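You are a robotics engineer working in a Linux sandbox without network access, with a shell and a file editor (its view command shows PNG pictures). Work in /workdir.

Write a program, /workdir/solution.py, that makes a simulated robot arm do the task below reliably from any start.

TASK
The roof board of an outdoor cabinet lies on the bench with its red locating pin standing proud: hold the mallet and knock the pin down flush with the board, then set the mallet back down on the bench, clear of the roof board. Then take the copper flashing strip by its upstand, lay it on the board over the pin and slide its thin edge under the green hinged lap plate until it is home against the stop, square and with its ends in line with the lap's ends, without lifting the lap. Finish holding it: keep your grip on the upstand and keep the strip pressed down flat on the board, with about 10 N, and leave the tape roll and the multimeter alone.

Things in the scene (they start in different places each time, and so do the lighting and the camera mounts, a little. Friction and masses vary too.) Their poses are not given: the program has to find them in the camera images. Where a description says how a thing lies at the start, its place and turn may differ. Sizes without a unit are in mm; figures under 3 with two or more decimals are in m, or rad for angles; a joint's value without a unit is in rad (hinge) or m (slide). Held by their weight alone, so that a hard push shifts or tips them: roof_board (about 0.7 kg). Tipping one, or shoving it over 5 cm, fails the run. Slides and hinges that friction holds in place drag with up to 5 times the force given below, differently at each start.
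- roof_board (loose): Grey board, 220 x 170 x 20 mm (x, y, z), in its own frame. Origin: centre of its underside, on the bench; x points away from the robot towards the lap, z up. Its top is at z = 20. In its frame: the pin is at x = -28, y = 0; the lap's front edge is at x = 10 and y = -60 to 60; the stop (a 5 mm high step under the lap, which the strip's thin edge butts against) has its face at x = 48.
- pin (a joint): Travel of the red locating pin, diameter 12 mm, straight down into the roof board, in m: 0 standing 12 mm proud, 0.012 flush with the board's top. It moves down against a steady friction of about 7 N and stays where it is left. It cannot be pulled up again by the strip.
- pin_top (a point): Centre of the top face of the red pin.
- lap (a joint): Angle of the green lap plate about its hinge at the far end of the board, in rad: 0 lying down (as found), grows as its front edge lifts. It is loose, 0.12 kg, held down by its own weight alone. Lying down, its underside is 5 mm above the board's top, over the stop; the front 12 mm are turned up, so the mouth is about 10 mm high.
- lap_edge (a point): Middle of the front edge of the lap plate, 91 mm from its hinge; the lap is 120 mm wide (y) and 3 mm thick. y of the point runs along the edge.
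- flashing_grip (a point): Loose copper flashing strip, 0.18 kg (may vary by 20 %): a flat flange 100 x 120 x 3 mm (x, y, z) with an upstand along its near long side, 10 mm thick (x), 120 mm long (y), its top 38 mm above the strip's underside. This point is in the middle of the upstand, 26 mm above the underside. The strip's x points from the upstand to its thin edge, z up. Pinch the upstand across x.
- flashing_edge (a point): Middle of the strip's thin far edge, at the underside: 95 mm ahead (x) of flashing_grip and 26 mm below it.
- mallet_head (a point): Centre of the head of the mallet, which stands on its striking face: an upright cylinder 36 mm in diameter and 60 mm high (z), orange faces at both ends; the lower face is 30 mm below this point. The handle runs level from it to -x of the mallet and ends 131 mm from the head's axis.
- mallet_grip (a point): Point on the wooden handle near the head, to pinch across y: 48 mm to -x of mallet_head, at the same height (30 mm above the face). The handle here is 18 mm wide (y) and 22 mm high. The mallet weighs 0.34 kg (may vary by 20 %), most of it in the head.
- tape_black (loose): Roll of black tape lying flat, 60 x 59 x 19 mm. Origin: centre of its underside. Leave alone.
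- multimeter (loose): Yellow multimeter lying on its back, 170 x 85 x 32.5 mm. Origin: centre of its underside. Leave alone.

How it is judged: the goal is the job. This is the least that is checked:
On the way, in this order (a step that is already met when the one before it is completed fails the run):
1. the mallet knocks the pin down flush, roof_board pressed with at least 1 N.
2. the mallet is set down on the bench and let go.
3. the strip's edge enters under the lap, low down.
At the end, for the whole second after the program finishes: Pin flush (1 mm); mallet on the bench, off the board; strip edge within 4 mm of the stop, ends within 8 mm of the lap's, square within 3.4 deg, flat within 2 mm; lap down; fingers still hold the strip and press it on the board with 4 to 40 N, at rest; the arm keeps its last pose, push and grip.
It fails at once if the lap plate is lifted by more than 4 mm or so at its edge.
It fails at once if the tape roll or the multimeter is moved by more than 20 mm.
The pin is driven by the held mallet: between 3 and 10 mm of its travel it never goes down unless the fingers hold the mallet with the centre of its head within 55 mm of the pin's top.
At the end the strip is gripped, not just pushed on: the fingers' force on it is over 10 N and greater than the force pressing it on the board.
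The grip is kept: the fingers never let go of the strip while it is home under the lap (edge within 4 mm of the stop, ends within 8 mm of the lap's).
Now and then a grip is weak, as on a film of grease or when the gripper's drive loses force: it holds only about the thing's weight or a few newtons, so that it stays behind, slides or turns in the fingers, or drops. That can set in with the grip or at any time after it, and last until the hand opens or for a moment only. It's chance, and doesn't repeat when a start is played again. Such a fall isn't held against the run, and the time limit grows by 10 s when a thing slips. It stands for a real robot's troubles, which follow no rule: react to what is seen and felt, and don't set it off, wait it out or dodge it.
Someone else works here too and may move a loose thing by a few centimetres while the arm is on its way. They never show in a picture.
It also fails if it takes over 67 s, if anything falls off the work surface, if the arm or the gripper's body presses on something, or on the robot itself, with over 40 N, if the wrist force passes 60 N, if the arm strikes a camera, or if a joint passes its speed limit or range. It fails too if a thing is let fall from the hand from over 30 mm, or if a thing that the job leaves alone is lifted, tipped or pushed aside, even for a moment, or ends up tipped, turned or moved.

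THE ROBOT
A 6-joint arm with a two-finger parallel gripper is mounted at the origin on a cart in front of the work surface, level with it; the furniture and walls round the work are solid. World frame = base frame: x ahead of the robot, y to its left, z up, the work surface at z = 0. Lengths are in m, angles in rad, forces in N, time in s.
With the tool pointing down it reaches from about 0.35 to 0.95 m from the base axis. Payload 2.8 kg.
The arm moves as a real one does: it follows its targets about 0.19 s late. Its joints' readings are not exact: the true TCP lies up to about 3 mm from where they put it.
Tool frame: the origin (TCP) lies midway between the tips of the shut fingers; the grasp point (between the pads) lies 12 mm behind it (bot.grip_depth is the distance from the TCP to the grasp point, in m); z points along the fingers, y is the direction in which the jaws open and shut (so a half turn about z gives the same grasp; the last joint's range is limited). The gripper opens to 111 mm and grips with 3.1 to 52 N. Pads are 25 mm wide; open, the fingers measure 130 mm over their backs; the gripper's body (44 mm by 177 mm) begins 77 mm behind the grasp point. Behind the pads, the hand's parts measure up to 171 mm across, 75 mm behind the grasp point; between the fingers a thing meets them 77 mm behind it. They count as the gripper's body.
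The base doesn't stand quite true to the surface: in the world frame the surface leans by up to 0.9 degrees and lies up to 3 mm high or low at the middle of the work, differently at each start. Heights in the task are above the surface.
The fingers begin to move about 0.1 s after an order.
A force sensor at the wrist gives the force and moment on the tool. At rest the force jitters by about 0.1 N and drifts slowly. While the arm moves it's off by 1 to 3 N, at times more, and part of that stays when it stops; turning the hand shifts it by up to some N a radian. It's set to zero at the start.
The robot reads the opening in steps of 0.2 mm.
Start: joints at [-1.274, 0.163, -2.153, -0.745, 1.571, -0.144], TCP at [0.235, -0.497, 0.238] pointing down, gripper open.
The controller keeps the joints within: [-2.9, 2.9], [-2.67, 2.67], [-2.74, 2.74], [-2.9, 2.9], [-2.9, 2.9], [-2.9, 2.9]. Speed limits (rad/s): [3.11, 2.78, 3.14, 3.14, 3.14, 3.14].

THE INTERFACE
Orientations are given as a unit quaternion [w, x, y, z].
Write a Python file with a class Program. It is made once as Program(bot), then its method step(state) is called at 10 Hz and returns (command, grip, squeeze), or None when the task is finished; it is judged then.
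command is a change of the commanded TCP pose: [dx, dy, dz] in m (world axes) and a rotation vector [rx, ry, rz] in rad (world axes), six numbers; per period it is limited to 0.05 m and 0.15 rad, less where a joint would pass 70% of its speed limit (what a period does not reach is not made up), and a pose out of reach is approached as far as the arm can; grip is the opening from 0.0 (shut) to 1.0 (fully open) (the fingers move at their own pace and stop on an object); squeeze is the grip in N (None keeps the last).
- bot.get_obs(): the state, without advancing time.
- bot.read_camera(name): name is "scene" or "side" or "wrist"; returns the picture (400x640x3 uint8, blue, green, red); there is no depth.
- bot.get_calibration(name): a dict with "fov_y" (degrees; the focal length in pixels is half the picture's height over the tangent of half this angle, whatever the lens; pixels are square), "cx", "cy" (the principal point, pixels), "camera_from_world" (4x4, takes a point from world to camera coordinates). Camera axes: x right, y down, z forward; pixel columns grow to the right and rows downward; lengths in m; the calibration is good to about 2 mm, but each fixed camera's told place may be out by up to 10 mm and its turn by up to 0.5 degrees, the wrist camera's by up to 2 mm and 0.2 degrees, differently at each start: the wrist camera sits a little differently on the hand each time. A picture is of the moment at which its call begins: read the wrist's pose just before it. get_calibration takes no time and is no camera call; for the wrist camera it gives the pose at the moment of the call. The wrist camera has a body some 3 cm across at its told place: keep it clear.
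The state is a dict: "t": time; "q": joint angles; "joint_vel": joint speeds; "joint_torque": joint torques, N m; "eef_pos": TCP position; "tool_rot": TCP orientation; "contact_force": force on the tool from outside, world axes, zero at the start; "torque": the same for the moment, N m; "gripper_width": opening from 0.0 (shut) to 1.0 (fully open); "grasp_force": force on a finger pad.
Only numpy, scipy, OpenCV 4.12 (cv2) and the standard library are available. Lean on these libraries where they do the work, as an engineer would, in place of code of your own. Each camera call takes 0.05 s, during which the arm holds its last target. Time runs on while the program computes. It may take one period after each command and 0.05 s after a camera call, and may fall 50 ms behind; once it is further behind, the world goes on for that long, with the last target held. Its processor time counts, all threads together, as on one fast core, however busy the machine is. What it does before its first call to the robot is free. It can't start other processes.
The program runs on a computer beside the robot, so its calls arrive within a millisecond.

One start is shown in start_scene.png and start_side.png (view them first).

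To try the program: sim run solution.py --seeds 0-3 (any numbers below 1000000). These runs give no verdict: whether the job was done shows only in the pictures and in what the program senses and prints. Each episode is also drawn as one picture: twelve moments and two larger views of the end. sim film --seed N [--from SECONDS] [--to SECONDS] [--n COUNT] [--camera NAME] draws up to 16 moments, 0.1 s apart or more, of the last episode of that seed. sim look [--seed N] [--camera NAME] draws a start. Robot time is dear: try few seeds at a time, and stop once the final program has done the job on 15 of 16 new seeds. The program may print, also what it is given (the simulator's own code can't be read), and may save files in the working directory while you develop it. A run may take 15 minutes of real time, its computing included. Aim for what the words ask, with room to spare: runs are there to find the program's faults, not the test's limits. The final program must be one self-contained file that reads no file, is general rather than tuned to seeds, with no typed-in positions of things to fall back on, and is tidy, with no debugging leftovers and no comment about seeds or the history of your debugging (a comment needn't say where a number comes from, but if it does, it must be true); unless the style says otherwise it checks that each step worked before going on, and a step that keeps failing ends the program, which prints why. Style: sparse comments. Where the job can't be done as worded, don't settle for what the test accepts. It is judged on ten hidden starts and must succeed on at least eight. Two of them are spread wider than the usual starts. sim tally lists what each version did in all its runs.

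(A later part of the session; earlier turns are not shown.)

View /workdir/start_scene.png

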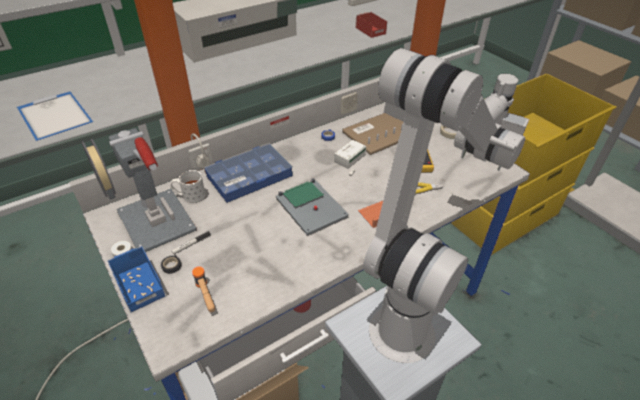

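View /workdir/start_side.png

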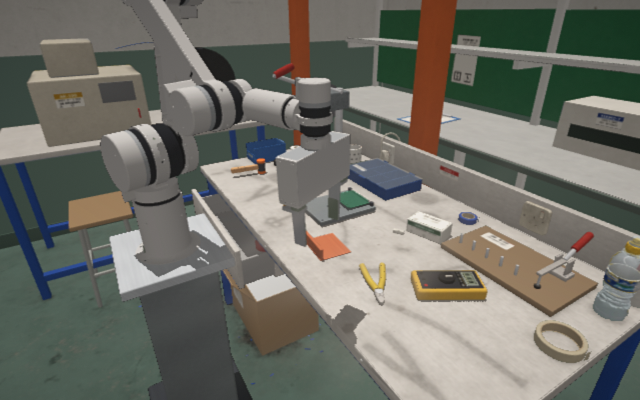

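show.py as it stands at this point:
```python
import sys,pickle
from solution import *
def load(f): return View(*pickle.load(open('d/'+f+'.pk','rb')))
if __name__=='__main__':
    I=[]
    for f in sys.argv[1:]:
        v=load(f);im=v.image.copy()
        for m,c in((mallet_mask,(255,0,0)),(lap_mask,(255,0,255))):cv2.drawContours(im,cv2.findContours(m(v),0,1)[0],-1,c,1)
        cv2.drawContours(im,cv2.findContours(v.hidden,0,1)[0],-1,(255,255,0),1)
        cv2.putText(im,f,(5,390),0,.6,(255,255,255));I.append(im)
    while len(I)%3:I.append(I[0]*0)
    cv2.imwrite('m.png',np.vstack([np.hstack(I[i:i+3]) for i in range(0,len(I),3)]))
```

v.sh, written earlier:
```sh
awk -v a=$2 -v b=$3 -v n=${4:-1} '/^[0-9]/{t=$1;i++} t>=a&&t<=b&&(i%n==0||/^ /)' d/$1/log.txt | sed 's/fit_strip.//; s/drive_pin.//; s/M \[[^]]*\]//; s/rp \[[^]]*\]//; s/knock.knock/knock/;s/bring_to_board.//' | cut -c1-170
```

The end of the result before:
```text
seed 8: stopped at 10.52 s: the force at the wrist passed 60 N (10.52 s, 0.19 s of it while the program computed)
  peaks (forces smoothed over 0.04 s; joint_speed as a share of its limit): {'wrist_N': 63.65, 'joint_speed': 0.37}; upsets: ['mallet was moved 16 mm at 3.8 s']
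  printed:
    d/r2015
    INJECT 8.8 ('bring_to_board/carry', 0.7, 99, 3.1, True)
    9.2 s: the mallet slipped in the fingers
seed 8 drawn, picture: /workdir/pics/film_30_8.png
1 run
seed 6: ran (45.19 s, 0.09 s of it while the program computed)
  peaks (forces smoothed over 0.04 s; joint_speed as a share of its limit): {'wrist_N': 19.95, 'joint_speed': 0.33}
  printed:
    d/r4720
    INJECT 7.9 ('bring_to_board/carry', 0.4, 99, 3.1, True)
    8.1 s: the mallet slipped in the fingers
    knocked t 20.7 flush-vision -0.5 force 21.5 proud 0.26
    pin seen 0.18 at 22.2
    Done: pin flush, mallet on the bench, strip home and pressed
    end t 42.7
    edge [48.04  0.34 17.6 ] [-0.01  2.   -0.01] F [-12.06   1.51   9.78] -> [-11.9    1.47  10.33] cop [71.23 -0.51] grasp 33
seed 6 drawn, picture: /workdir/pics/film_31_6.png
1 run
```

```bash
cd /workdir; sh v.sh r2015 8.8 11 1; sh v.sh r4720 7.9 14 2;  sh v.sh r4720 37 44 2; python3 show.py $(ls d/r2015/*.pk | sed 's/^d.//;s/.pk//' | tail -3) 
```

View /workdir/m.png

```text
8.84 knock/carry cmd [435.26 -70.3   55.39] err [ 14.86 -75.75  -0.41] F [ 1.58 -0.37 -5.37]  g 52 17.7 proud 12.00
8.99 knock/carry cmd [430.85 -46.44  55.27] err [ 13.07 -63.81   2.8 ] F [ 2.4   0.43 -3.38]  g 52 17.9 proud 12.00
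9.09 knock/carry cmd [427.43 -27.86  55.17] err [ 14.08 -62.34   5.42] F [ 0.7  -2.78  2.63]  g 52 27.0 proud 12.00
   LOST 0.63 [ -4.88  -5.65 -14.18] [ 25.71  -2.44 -24.01]
9.19 recover/halt cmd [432.66 -47.62  58.34] err [  5.23 -19.76   3.17] F [ 0.71 -0.51 -2.43]  g 52 35.6
9.34 recover/halt cmd [432.66 -47.62  58.34] err [-1.12  8.6   1.46] F [ 0.06  2.23 -0.52]  g 52 28.1
9.44 recover/halt cmd [432.66 -47.62  58.34] err [-1.67  9.72  1.06] F [ 0.54  1.76 -0.35]  g 52 26.8
9.54 recover/halt cmd [432.66 -47.62  58.34] err [-2.02  5.87  1.06] F [-0.22  1.51  0.15]  g 52 25.9
9.64 recover/halt cmd [432.66 -47.62  58.34] err [-1.53  2.62  0.79] F [-0.13  0.92  0.7 ]  g 52 25.6
9.74 recover/lower_slipped/move cmd [431.85 -46.62  57.48] err [0.   0.   1.46] F [-0.03  1.67  1.62]  g 52 25.6
9.99 recover/lower_slipped/move cmd [431.85 -46.62  53.51] err [ 0.5  -1.08  5.18] F [-0.05  1.02  0.7 ]  g 52 22.3
10.09 recover/lower_slipped/move cmd [431.85 -46.62  48.08] err [ 0.79 -1.26 10.69] F [-0.4  1.2  1.4]  g 52 22.3
10.19 recover/lower_slipped/move cmd [431.85 -46.62  42.65] err [ 1.01 -1.38 14.67] F [-1.22  0.67  2.24]  g 52 22.3
10.29 recover/lower_slipped/move cmd [431.85 -46.62  38.67] err [ 1.55 -1.61 14.64] F [-0.63  1.46  3.71]  g 52 22.1
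10.39 recover/lower_slipped/move cmd [431.85 -46.62  37.22] err [ 0.74 -1.42  9.43] F [-0.52  0.44  1.16]  g 52 13.0
10.49 recover/lower_slipped/move cmd [434.34 -48.69  48.35] err [ 0.96 -0.3  -3.87] F [-16.55   5.19  66.59]  g 52 5.7
8.00 knock/carry cmd [ 483.77 -195.88   59.3 ] err [ 34.15 -68.59 -15.27] F [ 1.27 -0.91 -4.45]  g 52 17.9 proud 12.00
   LOST 0.47 [ -0.61   5.28 -38.98] [  7.62   1.09 -14.57]
8.25 recover/halt cmd [ 495.6  -219.63   56.24] err [-5.09  9.84  2.35] F [-1.27  3.79 -5.93]  g 52 19.2
8.45 recover/halt cmd [ 495.6  -219.63   56.24] err [0.35 6.   4.61] F [-0.14  0.12 -2.93]  g 52 19.2
8.65 recover/lower_slipped/move cmd [ 492.91 -218.9    56.34] err [2.76 0.56 0.9 ] F [-0.42  0.2  -3.34]  g 52 19.2
8.99 recover/lower_slipped/move cmd [ 479.6  -221.62   52.01] err [15.63  0.92  4.87] F [-0.09  0.61 -3.27]  g 5 19.2
9.19 recover/lower_slipped/move cmd [ 474.48 -222.67   49.41] err [12.1  -0.82  4.63] F [ 0.11 -0.1   4.32]  g 5 18.8
9.39 recover/lower_slipped/move cmd [ 463.06 -225.01   41.2 ] err [14.65  0.12  9.71] F [ 0.32 -1.14  4.51]  g 5 18.6
9.59 recover/lower_slipped/move cmd [ 460.7 -225.5   39.5] err [ 7.46 -0.7   4.98] F [-1.53  0.82  5.43]  g 5 18.1
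9.79 recover/lower_slipped/move cmd [ 460.7 -225.5   39.5] err [ 0.74 -1.6  -0.47] F [-1.83 -0.62  3.69]  g 5 17.9
9.99 recover/release cmd [ 460.7 -225.5   39.5] err [ 0.29 -1.61 -0.43] F [ 0.26 -0.31 -0.98]  g 5 17.9
10.19 recover/release cmd [ 460.7 -225.5   39.5] err [ 0.12 -1.5  -0.41] F [-0.22  0.56 -0.2 ]  g 0 37.4
10.39 pick/rise/move cmd [ 460.83 -227.03   51.8 ] err [  0.05  -0.01 -12.64] F [-0.63  0.03 -0.1 ]  g 0 49.7
10.59 pick/rise/move cmd [ 460.83 -227.03   77.14] err [ -1.31   0.95 -35.03] F [-0.7  -1.02 -0.69]  g 0 50.0
10.79 pick/rise/move cmd [ 460.83 -227.03   89.81] err [  0.25  -0.18 -23.47] F [-0.32 -1.28 -0.63]  g 0 50.0
10.99 pick/move cmd [ 448.65 -230.02   89.81] err [12.82  2.54 -3.53] F [-0.45  0.46  0.4 ]  g 0 50.0
11.19 pick/move cmd [ 428.95 -234.84   89.81] err [24.74  6.26 -1.3 ] F [ 0.91 -0.73 -0.24]  g 0 50.0
11.39 pick/move cmd [ 425.59 -235.67   89.81] err [ 8.83  3.59 -2.57] F [-1.45  0.2   0.13]  g 0 50.0
11.59 pick/move cmd [ 425.59 -235.67   89.81] err [ 0.88  0.16 -0.38] F [-0.47 -0.62  0.28]  g 0 50.0
   SPOT mallet True 0.95 [ 470.58 -227.03    2.02] [-0.04  0.18 12.19] 
11.84 pick/move cmd [ 427.62 -235.43   76.3 ] err [-1.91 -0.3  13.37] F [ 0.22 -0.29 -0.06]  g 0 50.0
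12.04 pick/move cmd [ 432.18 -234.89   45.93] err [-3.89 -2.9  41.55] F [-1.09  0.07  1.27]  g 0 50.0
12.24 pick/move cmd [ 435.83 -234.46   21.58] err [-9.14 -2.04 37.56] F [-0.77 -1.26 -0.15]  g 0 50.0
12.44 pick/move cmd [ 436.37 -234.4    18.02] err [-7.75 -1.47 11.82] F [ 0.28 -0.45  0.39]  g 0 50.0
12.64 pick/move cmd [ 436.37 -234.4    18.02] err [-4.46 -0.84  0.38] F [-0.21 -1.03  0.08]  g 0 50.0
   SPOT mallet True 0.94 [ 470.26 -226.7     1.56] [ 0.05  0.38 12.26] 
12.89 pick/move cmd [ 436.07 -234.15   17.56] err [ 0.21 -1.08  2.17] F [-0.76  0.17  0.04]  g 0 50.0
13.09 pick/move cmd [ 436.07 -234.15   17.56] err [-0.11 -0.21  0.37] F [-0.23 -0.21 -0.13]  g 0 50.0
13.29 pick/close cmd [ 436.07 -234.15   17.56] err [-0.19 -0.02 -0.02] F [-0.41 -0.11 -0.15]  g 0 50.0
13.49 pick/close cmd [ 436.07 -234.15   17.56] err [-0.18 -0.05 -0.01] F [-0.22 -0.19 -0.24]  g 0 30.5
13.69 pick/close cmd [ 436.07 -234.15   17.56] err [-0.26 -0.11 -0.03] F [-0.24 -0.02 -1.97]  g 52 17.7
   HELD 0.97 [-0.12 -1.18 -0.21] [0.07 0.81 0.01] world [ 470.4  -227.94    1.35] [ 0.05  1.19 12.23]
13.94 pick/move cmd [ 436.07 -234.15   28.06] err [  0.03  -0.38 -10.41] F [-0.54 -0.28 -3.84]  g 52 17.7
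37.09 slide_home/advance/nudge cmd [426.02 -83.47  37.04] err [-3.91 -0.04 -1.57] F [-1.97 -0.67  5.89]  g 26 9.9 cop [95.   18.68]  [-0.05  1.98]
37.29 slide_home/advance/nudge cmd [428.61 -83.62  37.04] err [-3.82 -0.03 -1.65] F [-1.41 -0.65  6.49]  g 26 9.9 cop [67.58 17.52]  [-0.05  2.  ]
37.49 slide_home/advance/nudge cmd [431.21 -83.76  37.04] err [-3.83 -0.08 -1.69] F [-1.84 -0.68  6.31]  g 26 9.9 cop [87.48 15.57]  [-0.05  2.  ]
37.69 slide_home/advance/nudge cmd [432.86 -83.85  37.04] err [-2.9  -0.   -1.74] F [-1.93 -0.11  6.55]  g 26 9.9 cop [83.98 -5.43]  [-0.02  2.01]
37.89 slide_home/advance/nudge cmd [433.56 -83.88  37.04] err [-1.66  0.   -1.41] F [-1.08 -0.1   4.34]  g 26 9.9 cop [95.  -8.5]  [-0.    2.06]
38.09 slide_home/advance/nudge cmd [434.25 -83.92  37.04] err [-1.25  0.   -0.46] F [-0.79 -0.22  2.14]  g 26 9.9 cop [ 95.   -21.88]  [0.01 2.02]
38.29 slide_home/advance/nudge cmd [434.95 -83.95  37.04] err [-1.2  -0.04 -0.28] F [-0.56 -0.15  1.32]  g 26 9.9 cop [87.75 10.24]  [0.01 2.02]
38.49 slide_home/advance/nudge cmd [435.65 -83.99  37.04] err [-1.15 -0.08 -0.18] F [-0.78  0.02  1.11]  g 26 9.9 cop [ 95.   -10.68]  [0.01 2.01]
38.69 slide_home/advance/nudge cmd [436.35 -84.03  37.04] err [-1.11 -0.1  -0.11] F [-0.6  -0.3   0.79]  g 26 9.9 cop [68.5  11.58]  [0. 2.]
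38.89 slide_home/nudge cmd [435.1  -83.99  37.04] err [ 0.5  -0.05 -0.26] F [-4.32 -0.16  2.22]  g 26 9.9 cop [95.   -0.55]  [0.01 2.05]
39.09 press_home/lower_heel cmd [435.1  -83.99  37.04] err [ 0.55 -0.05 -0.31] F [-6.11 -0.2   2.54]  g 17 9.9 cop [95.   -5.64]  [0.01 2.07]
39.29 press_home/lower_heel/nudge cmd [435.1  -83.99  36.6 ] err [ 0.51 -0.04  0.11] F [-5.96 -0.25  2.76]  g 17 9.9 cop [95.   -3.52]  [0.01 2.07]
39.49 press_home/lower_heel/nudge cmd [435.1  -83.99  36.16] err [ 0.51 -0.02  0.54] F [-6.16 -0.09  2.82]  g 17 9.9 cop [95.   -4.74]  [0.02 2.07]
39.69 press_home/lower_heel/nudge cmd [435.1  -83.99  35.72] err [ 0.51 -0.04  0.98] F [-6.01 -0.28  2.57]  g 17 9.9 cop [95.    1.29]  [0.01 2.07]
39.89 press_home/lower_heel/nudge cmd [435.1  -83.99  35.28] err [ 0.47 -0.01  1.39] F [-6.13 -0.3   2.51]  g 17 9.9 cop [95.    4.81]  [0.02 2.08]
40.09 press_home/lower_heel/nudge cmd [435.1  -83.99  34.84] err [ 0.56 -0.04  1.87] F [-5.99 -0.13  2.56]  g 17 9.9 cop [ 95.   -12.01]  [0.01 2.07]
40.29 press_home/lower_heel/nudge cmd [435.1  -83.99  34.4 ] err [ 0.71 -0.1   2.49] F [-6.67  0.87  2.35]  g 17 9.9 cop [ 95.   -33.65]  [0.   2.02]
40.49 press_home/lower_heel/nudge cmd [435.1  -83.99  33.96] err [ 0.7  -0.07  2.53] F [-7.31  0.8   3.66]  g 17 9.9 cop [94.94 -1.71]  [-0.    2.01]
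40.69 press_home/lower_heel/nudge cmd [435.1  -83.99  33.62] err [ 0.61 -0.08  2.4 ] F [-9.3   1.03  4.89]  g 17 9.9 cop [95.   -3.75]  [0.   2.02]
40.89 press_home/lower_heel/nudge cmd [435.1  -83.99  33.38] err [ 0.63 -0.05  2.27] F [-8.41  1.48  4.79]  g 17 9.9 cop [ 90.58 -29.86]  [-0.    2.02]
41.09 press_home/lower_heel/nudge cmd [435.1  -83.99  33.14] err [ 0.57 -0.09  2.27] F [-9.98  0.88  4.96]  g 17 10.2 cop [95.   -8.33]  [-0.01  2.02]
41.29 press_home/lower_heel/nudge cmd [435.1  -83.99  33.52] err [ 0.5  -0.02  1.61] F [-12.02   1.34   8.05]  g 17 10.2 cop [66.74 -5.53]  [-0.    2.03]
41.49 press_home/lower_heel cmd [435.1  -83.99  33.52] err [ 0.59 -0.07  1.62] F [-11.01   1.28   8.25]  g 17 10.2 cop [66.28  4.19]  [-0.01  2.  ]
41.69 press_home cmd [435.1  -83.99  33.52] err [ 0.59 -0.05  1.6 ] F [-11.05   1.53   8.65]  g 17 10.2 cop [63.41 -0.8 ]  [-0.01  2.01]
41.89 press_home cmd [435.1  -83.99  33.52] err [ 0.64 -0.09  1.65] F [-11.68   1.29   9.48]  g 26 9.9 cop [72.82  2.77]  [-0.01  2.  ]
42.09 press_home cmd [435.1  -83.99  33.52] err [ 0.6  -0.1   1.63] F [-11.83   1.67   9.34]  g 28 9.9 cop [76.72 -4.47]  [-0.01  2.  ]
42.29 press_home cmd [435.1  -83.99  33.52] err [ 0.61 -0.07  1.64] F [-11.94   1.56   9.62]  g 30 9.9 cop [76.26 -0.7 ]  [-0.01  2.  ]
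42.49 press_home cmd [435.1  -83.99  33.52] err [ 0.62 -0.09  1.64] F [-12.07   1.45   9.65]  g 32 9.9 cop [80.75  0.5 ]  [-0.01  2.  ]
   EDGE [48.12  0.35 17.45] [-0.01  2.   -0.  ] 0.91
42.69  cmd [435.1  -83.99  33.52] err [ 0.61 -0.08  1.64] F [-12.06   1.51   9.78]  g 33 9.9 cop [79.94 -0.6 ]  [-0.01  2.  ]
42.94  cmd [435.1  -83.99  33.52] err [ 0.6  -0.05  1.62] F [-11.95   1.74   9.77]  g 33 9.9 cop [79.23 -6.82]  [-0.01  2.  ]
43.14  cmd [435.1  -83.99  33.52] err [ 0.61 -0.09  1.65] F [-11.94   1.7   10.01]  g 33 9.9 cop [75.05 -1.97]  [-0.01  2.  ]
43.34  cmd [435.1  -83.99  33.52] err [ 0.64 -0.06  1.64] F [-11.93   1.77   9.79]  g 33 9.9 cop [77.62 -8.07]  [-0.01  2.  ]
43.54  cmd [435.1  -83.99  33.52] err [ 0.65 -0.06  1.66] F [-11.92   1.51  10.09]  g 33 9.9 cop [73.79 -1.29]  [-0.01  1.99]
43.74  cmd [435.1  -83.99  33.52] err [ 0.63 -0.06  1.66] F [-11.88   1.59  10.09]  g 33 9.9 cop [74.97 -4.82]  [-0.01  2.  ]
   EDGE [48.04  0.34 17.6 ] [-0.01  2.   -0.01] 0.91
```

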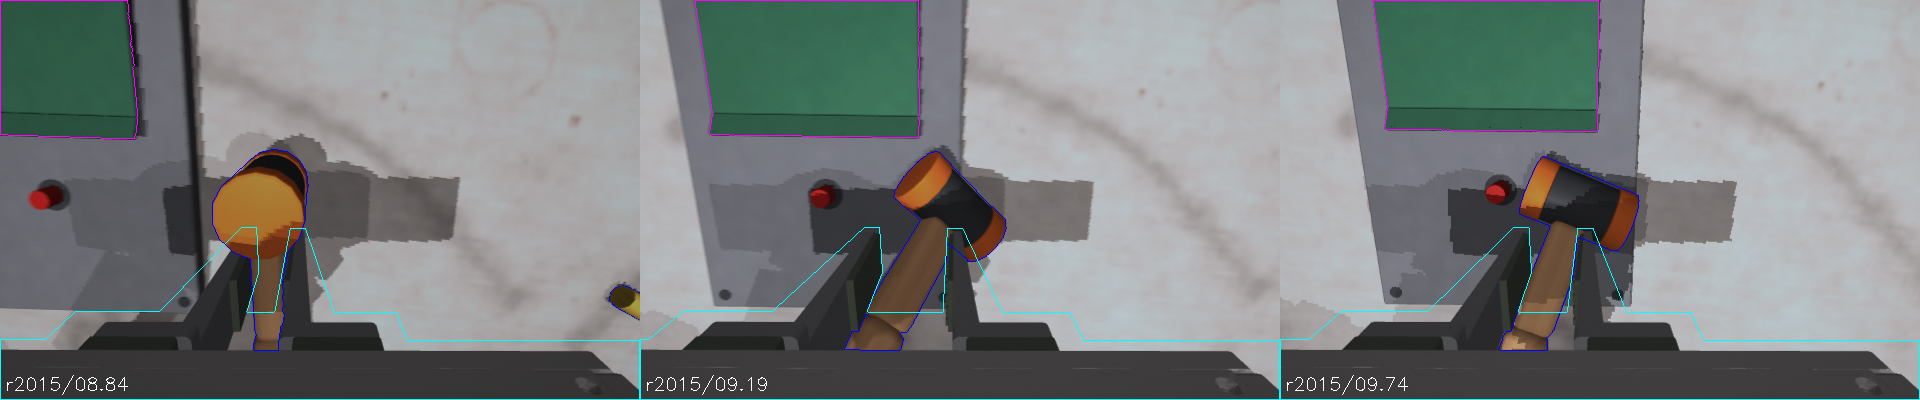

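```bash
cd /workdir; for t in r2235 r8829 r6715 r9513 r2750; do echo == $t; grep -n "" d/$t/log.txt | grep -E "lay_strip/touch_down|slide_home/nudge|press_home|EDGE" | sed 's/fit_strip.//; s/M \[[^]]*\]//; s/rp \[[^]]*\]//;s/^[0-9]*://' | awk '/touch_down/{l=$0;next} l{print l;l=""} /EDGE|slide_home/{print;next} (++i%4==0)' | cut -c1-160 | tail -16; done
```

```text
== r2235
   EDGE [-2.82 -0.94 17.91] [-0.27  1.89  0.15] 0.97
   EDGE [30.55 -0.23 15.17] [-0.4   2.12 -0.04] 0.96
41.30 slide_home/nudge cmd [ 473.56 -117.47   31.86] err [ 0.5  -0.14 -1.32] F [-5.43  0.06 11.78]  g 27 10.4 cop [69.94  3.51]  [-0.43  2.13]
41.70 press_home/lower_heel/nudge cmd [ 473.56 -117.47   31.62] err [ 0.68 -0.19 -0.61] F [-9.64  1.74  4.88]  g 17 10.4 cop [95.  12.4]  [-0.44  2.1 ]
42.10 press_home/lower_heel/nudge cmd [ 473.56 -117.47   30.74] err [ 1.04 -0.26  0.92] F [-7.07  1.99  4.42]  g 17 10.4 cop [85.68  5.47]  [-0.47  2.03]
42.50 press_home/lower_heel/nudge cmd [ 473.56 -117.47   29.86] err [ 1.05 -0.3   1.82] F [-7.22  2.07  4.2 ]  g 17 10.4 cop [95.    3.04]  [-0.47  2.03]
42.90 press_home/lower_heel/nudge cmd [ 473.56 -117.47   28.98] err [ 1.06 -0.31  2.71] F [-7.02  2.06  4.09]  g 17 10.4 cop [86.39  8.02]  [-0.47  2.02]
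43.30 press_home/lower_heel/nudge cmd [ 473.56 -117.47   28.2 ] err [ 0.9  -0.29  2.71] F [-7.11  1.04  5.11]  g 17 10.4 cop [80.8  -5.69]  [-0.47  2.04]
43.70 press_home/lower_heel cmd [ 473.56 -117.47   28.7 ] err [ 0.83 -0.28  1.68] F [-13.47   1.46  13.57]  g 17 10.6 cop [43.53  2.79]  [-0.48  2.04]
44.10 press_home/ease_up/nudge cmd [ 473.56 -117.47   29.7 ] err [ 0.86 -0.25  0.68] F [-13.53   1.36  13.57]  g 17 10.6 cop [43.84  2.7 ]  [-0.48  2.04]
44.50 press_home/ease_up/nudge cmd [ 473.56 -117.47   30.7 ] err [ 0.81 -0.28 -0.33] F [-13.43   1.25  13.53]  g 17 10.6 cop [42.59  5.64]  [-0.48  2.05]
44.90 press_home/ease_up/nudge cmd [ 473.56 -117.47   30.42] err [ 0.82 -0.29  0.  ] F [-13.2    1.53  10.8 ]  g 17 10.6 cop [53.51 -0.45]  [-0.48  2.04]
45.30 press_home cmd [ 473.56 -117.47   30.42] err [ 1.11 -0.31  0.44] F [-9.6   1.71  8.87]  g 41 10.2 cop [92.8   4.83]  [-0.49  1.99]
45.70 press_home cmd [ 473.56 -117.47   30.42] err [ 1.14 -0.35  0.47] F [-10.34   1.79   9.7 ]  g 46 10.2 cop [95.    4.37]  [-0.49  1.98]
   EDGE [47.65 -0.28 15.76] [-0.49  1.98  0.07] 0.95
   EDGE [47.69 -0.27 15.7 ] [-0.48  1.98  0.08] 0.95
== r8829
49.68 lay_strip/touch_down cmd [471.3  -44.8   31.16] err [ 0.16 -0.41  2.02] F [0.2  0.69 0.38]  g 26 9.9 cop [ -5. -60.]  [0.08 1.98]
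   EDGE [-3.3  -0.39 19.41] [0.07 1.88 0.03] 0.97
   EDGE [31.68 -0.57 18.83] [ 0.05  1.98 -0.26] 0.94
53.48 slide_home/nudge cmd [522.49 -49.37  31.19] err [ 0.48 -0.22  0.28] F [-5.56  1.72  8.09]  g 26 9.9 cop [77.44  3.09]  [0.07 2.07]
53.88 press_home/lower_heel/nudge cmd [522.49 -49.37  30.75] err [ 0.45 -0.18  0.5 ] F [-3.05  1.4   5.16]  g 17 10.2 cop [ 56.35 -16.2 ]  [0.08 2.11]
   EDGE [24.1   0.06 18.75] [0.28 2.14 0.45] 0.94
   EDGE [33.16 -2.4  21.23] [ 0.21  1.82 -0.3 ] 0.94
60.28 slide_home/nudge cmd [522.47 -51.02  31.29] err [ 0.39 -1.18  0.46] F [-2.64  1.69  4.37]  g 26 9.9 cop [ 48.38 -38.11]  [0.24 2.02]
60.48 press_home/lower_heel cmd [522.47 -51.02  31.29] err [ 0.33 -1.16  0.26] F [-3.98  1.96  4.12]  g 17 9.9 cop [ 56.68 -37.75]  [0.25 2.07]
60.88 press_home/lower_heel/nudge cmd [522.47 -51.02  30.41] err [ 0.34 -1.17  1.15] F [-4.02  2.    4.03]  g 17 9.9 cop [ 57.76 -39.94]  [0.25 2.06]
61.28 press_home/lower_heel cmd [522.47 -51.02  30.47] err [ 0.09 -1.06 -0.16] F [-7.1   0.41  6.58]  g 17 10.2 cop [ 59.57 -16.35]  [0.26 2.1 ]
61.68 press_home cmd [522.47 -51.02  30.47] err [ 0.09 -1.06 -0.17] F [-8.48  0.89  8.94]  g 29 10.2 cop [ 75.51 -17.55]  [0.26 2.1 ]
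62.08 press_home cmd [522.47 -51.02  30.47] err [ 0.09 -1.05 -0.15] F [-8.98  0.68  9.68]  g 36 9.9 cop [77.82 -9.46]  [0.26 2.1 ]
62.48 press_home cmd [522.47 -51.02  30.47] err [ 0.11 -1.08 -0.15] F [-9.01  0.84  9.85]  g 36 9.9 cop [ 77.07 -12.98]  [0.26 2.1 ]
   EDGE [47.68 -2.45 17.28] [0.27 2.11 0.08] 0.95
   EDGE [47.7  -2.42 17.32] [0.28 2.1  0.11] 0.95
== r6715
30.60 lay_strip/touch_down cmd [481.91  30.98  37.19] err [ 0.14 -0.36  2.02] F [0.02 0.16 0.4 ]  g 26 9.9 cop [-2.32 -4.5 ]  [0.09 1.99]
   EDGE [-3.2  -0.33 18.85] [0.09 1.89 0.12] 0.97
   EDGE [31.98 -0.28 18.34] [ 0.09  1.98 -0.08] 0.95
34.30 slide_home/nudge cmd [533.08  25.35  37.22] err [0.51 0.07 0.53] F [-3.42 -0.03  6.35]  g 26 9.9 cop [95.  21.9]  [0.09 2.  ]
34.70 press_home/nudge cmd [533.08  25.35  36.52] err [0.47 0.07 1.06] F [-3.67 -0.18  7.36]  g 26 9.9 cop [77.77 25.27]  [0.09 2.04]
35.10 press_home/nudge cmd [533.08  25.35  35.52] err [-0.06  0.14  0.79] F [ 1.6  -0.15  7.75]  g 27 10.2 cop [84.26 17.27]  [0.09 2.17]
35.50 press_home/nudge cmd [533.08  25.35  35.32] err [-0.37  0.13  0.1 ] F [-3.04 -0.42 13.65]  g 27 10.4 cop [52.09 11.02]  [0.09 2.23]
35.90 press_home/nudge cmd [533.08  25.35  35.32] err [-0.28  0.13  0.09] F [-3.14 -0.17 14.05]  g 27 10.4 cop [47.93  8.22]  [0.09 2.21]
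   EDGE [46.83 -0.44 15.44] [ 0.07  2.21 -0.36] 0.95
   EDGE [46.81 -0.44 15.44] [ 0.07  2.21 -0.39] 0.95
== r9513
28.50 lay_strip/touch_down cmd [371.73  39.6   38.12] err [ 0.34 -0.34  2.12] F [0.49 0.32 1.29]  g 26 9.9 cop [ -5.   -29.92]  [0.1  6.15]
   EDGE [-3.07 -0.57 18.13] [0.13 6.12 0.3 ] 0.98
   EDGE [31.86  0.18 17.64] [ 0.1   2.01 -0.02] 0.82
32.30 slide_home/nudge cmd [421.06  49.31  31.25] err [ 0.52 -0.08  0.46] F [-3.31 -0.67  1.02]  g 26 9.9 cop [ 48.17 -14.31]  [0.12 2.03]
32.70 press_home/nudge cmd [421.06  49.31  30.85] err [ 0.52 -0.05  0.8 ] F [-5.73 -1.3   2.54]  g 26 9.9 cop [ 86.11 -21.06]  [0.13 2.06]
33.10 press_home/nudge cmd [421.06  49.31  30.45] err [ 0.54 -0.09  1.22] F [-5.71 -1.22  2.41]  g 26 9.9 cop [ 79.22 -33.25]  [0.12 2.06]
33.50 press_home/nudge cmd [421.06  49.31  30.05] err [ 0.55 -0.1   1.62] F [-5.51 -1.37  2.58]  g 26 9.9 cop [ 59.12 -22.86]  [0.12 2.06]
33.90 press_home/nudge cmd [421.06  49.31  29.65] err [ 0.51 -0.06  1.97] F [-5.62 -1.31  2.54]  g 26 9.9 cop [ 73.02 -25.36]  [0.13 2.06]
34.30 press_home/nudge cmd [421.06  49.31  29.25] err [ 0.51 -0.07  2.39] F [-5.86 -1.43  2.46]  g 26 9.9 cop [ 95.   -15.87]  [0.13 2.06]
34.70 press_home/nudge cmd [421.06  49.31  28.85] err [ 1.02 -0.11  1.97] F [-5.52 -1.51  4.76]  g 26 9.9 cop [81.88  7.5 ]  [0.09 1.91]
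35.10 press_home/nudge cmd [421.06  49.31  28.45] err [ 0.86 -0.13  1.7 ] F [-6.27 -2.14  5.82]  g 26 9.9 cop [78.33 -0.02]  [0.09 1.92]
35.50 press_home/nudge cmd [421.06  49.31  28.05] err [ 0.8  -0.12  1.72] F [-7.8  -2.87  7.77]  g 26 9.9 cop [64.89  9.52]  [0.08 1.93]
35.90 press_home/nudge cmd [421.06  49.31  28.05] err [ 0.82 -0.09  1.51] F [-8.37 -1.36  8.84]  g 26 9.9 cop [58.   -7.31]  [0.09 1.91]
36.30 press_home/nudge cmd [421.06  49.31  28.05] err [ 0.81 -0.1   1.51] F [-8.76 -1.38  8.77]  g 26 9.9 cop [64.   -9.07]  [0.09 1.91]
   EDGE [48.19 -0.29 15.95] [0.09 1.92 0.01] 0.87
   EDGE [48.07 -0.27 16.17] [0.09 1.92 0.07] 0.89
== r2750
43.61 lay_strip/touch_down cmd [466.83  21.92  32.65] err [ 0.15 -0.02  2.09] F [0.47 0.07 1.41]  g 26 9.9 cop [ -5.   -45.53]  [0.08 1.97]
   EDGE [-3.04 -0.18 18.93] [0.1  1.88 0.23] 0.97
   EDGE [32.05 -0.58 18.45] [ 0.11  1.97 -0.38] 0.95
47.21 slide_home/nudge cmd [517.19  13.5   32.69] err [ 0.47 -0.21  0.46] F [-3.11  1.44  6.65]  g 26 9.9 cop [ 95.   -22.99]  [0.13 2.03]
47.61 press_home/nudge cmd [517.19  13.5   31.69] err [ 0.44 -0.2   1.3 ] F [-4.08  1.82  7.97]  g 26 9.9 cop [ 86.91 -11.81]  [0.13 2.07]
48.01 press_home/nudge cmd [517.19  13.5   31.29] err [-0.25 -0.15  0.19] F [ 1.97 -0.34  7.86]  g 27 10.2 cop [75.05 -5.87]  [0.12 2.23]
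48.41 press_home/nudge cmd [517.19  13.5   31.29] err [-0.27 -0.16  0.07] F [ 1.57 -0.18 13.5 ]  g 27 10.2 cop [38.93 -4.84]  [0.11 2.23]
48.81 press_home/nudge cmd [517.19  13.5   31.29] err [-0.28 -0.13  0.05] F [ 1.54 -0.13 13.58]  g 27 10.2 cop [42.11 -4.75]  [0.12 2.24]
   EDGE [47.08 -0.26 16.03] [0.13 2.23 0.28] 0.95
   EDGE [47.12 -0.21 16.03] [0.13 2.23 0.34] 0.95
```

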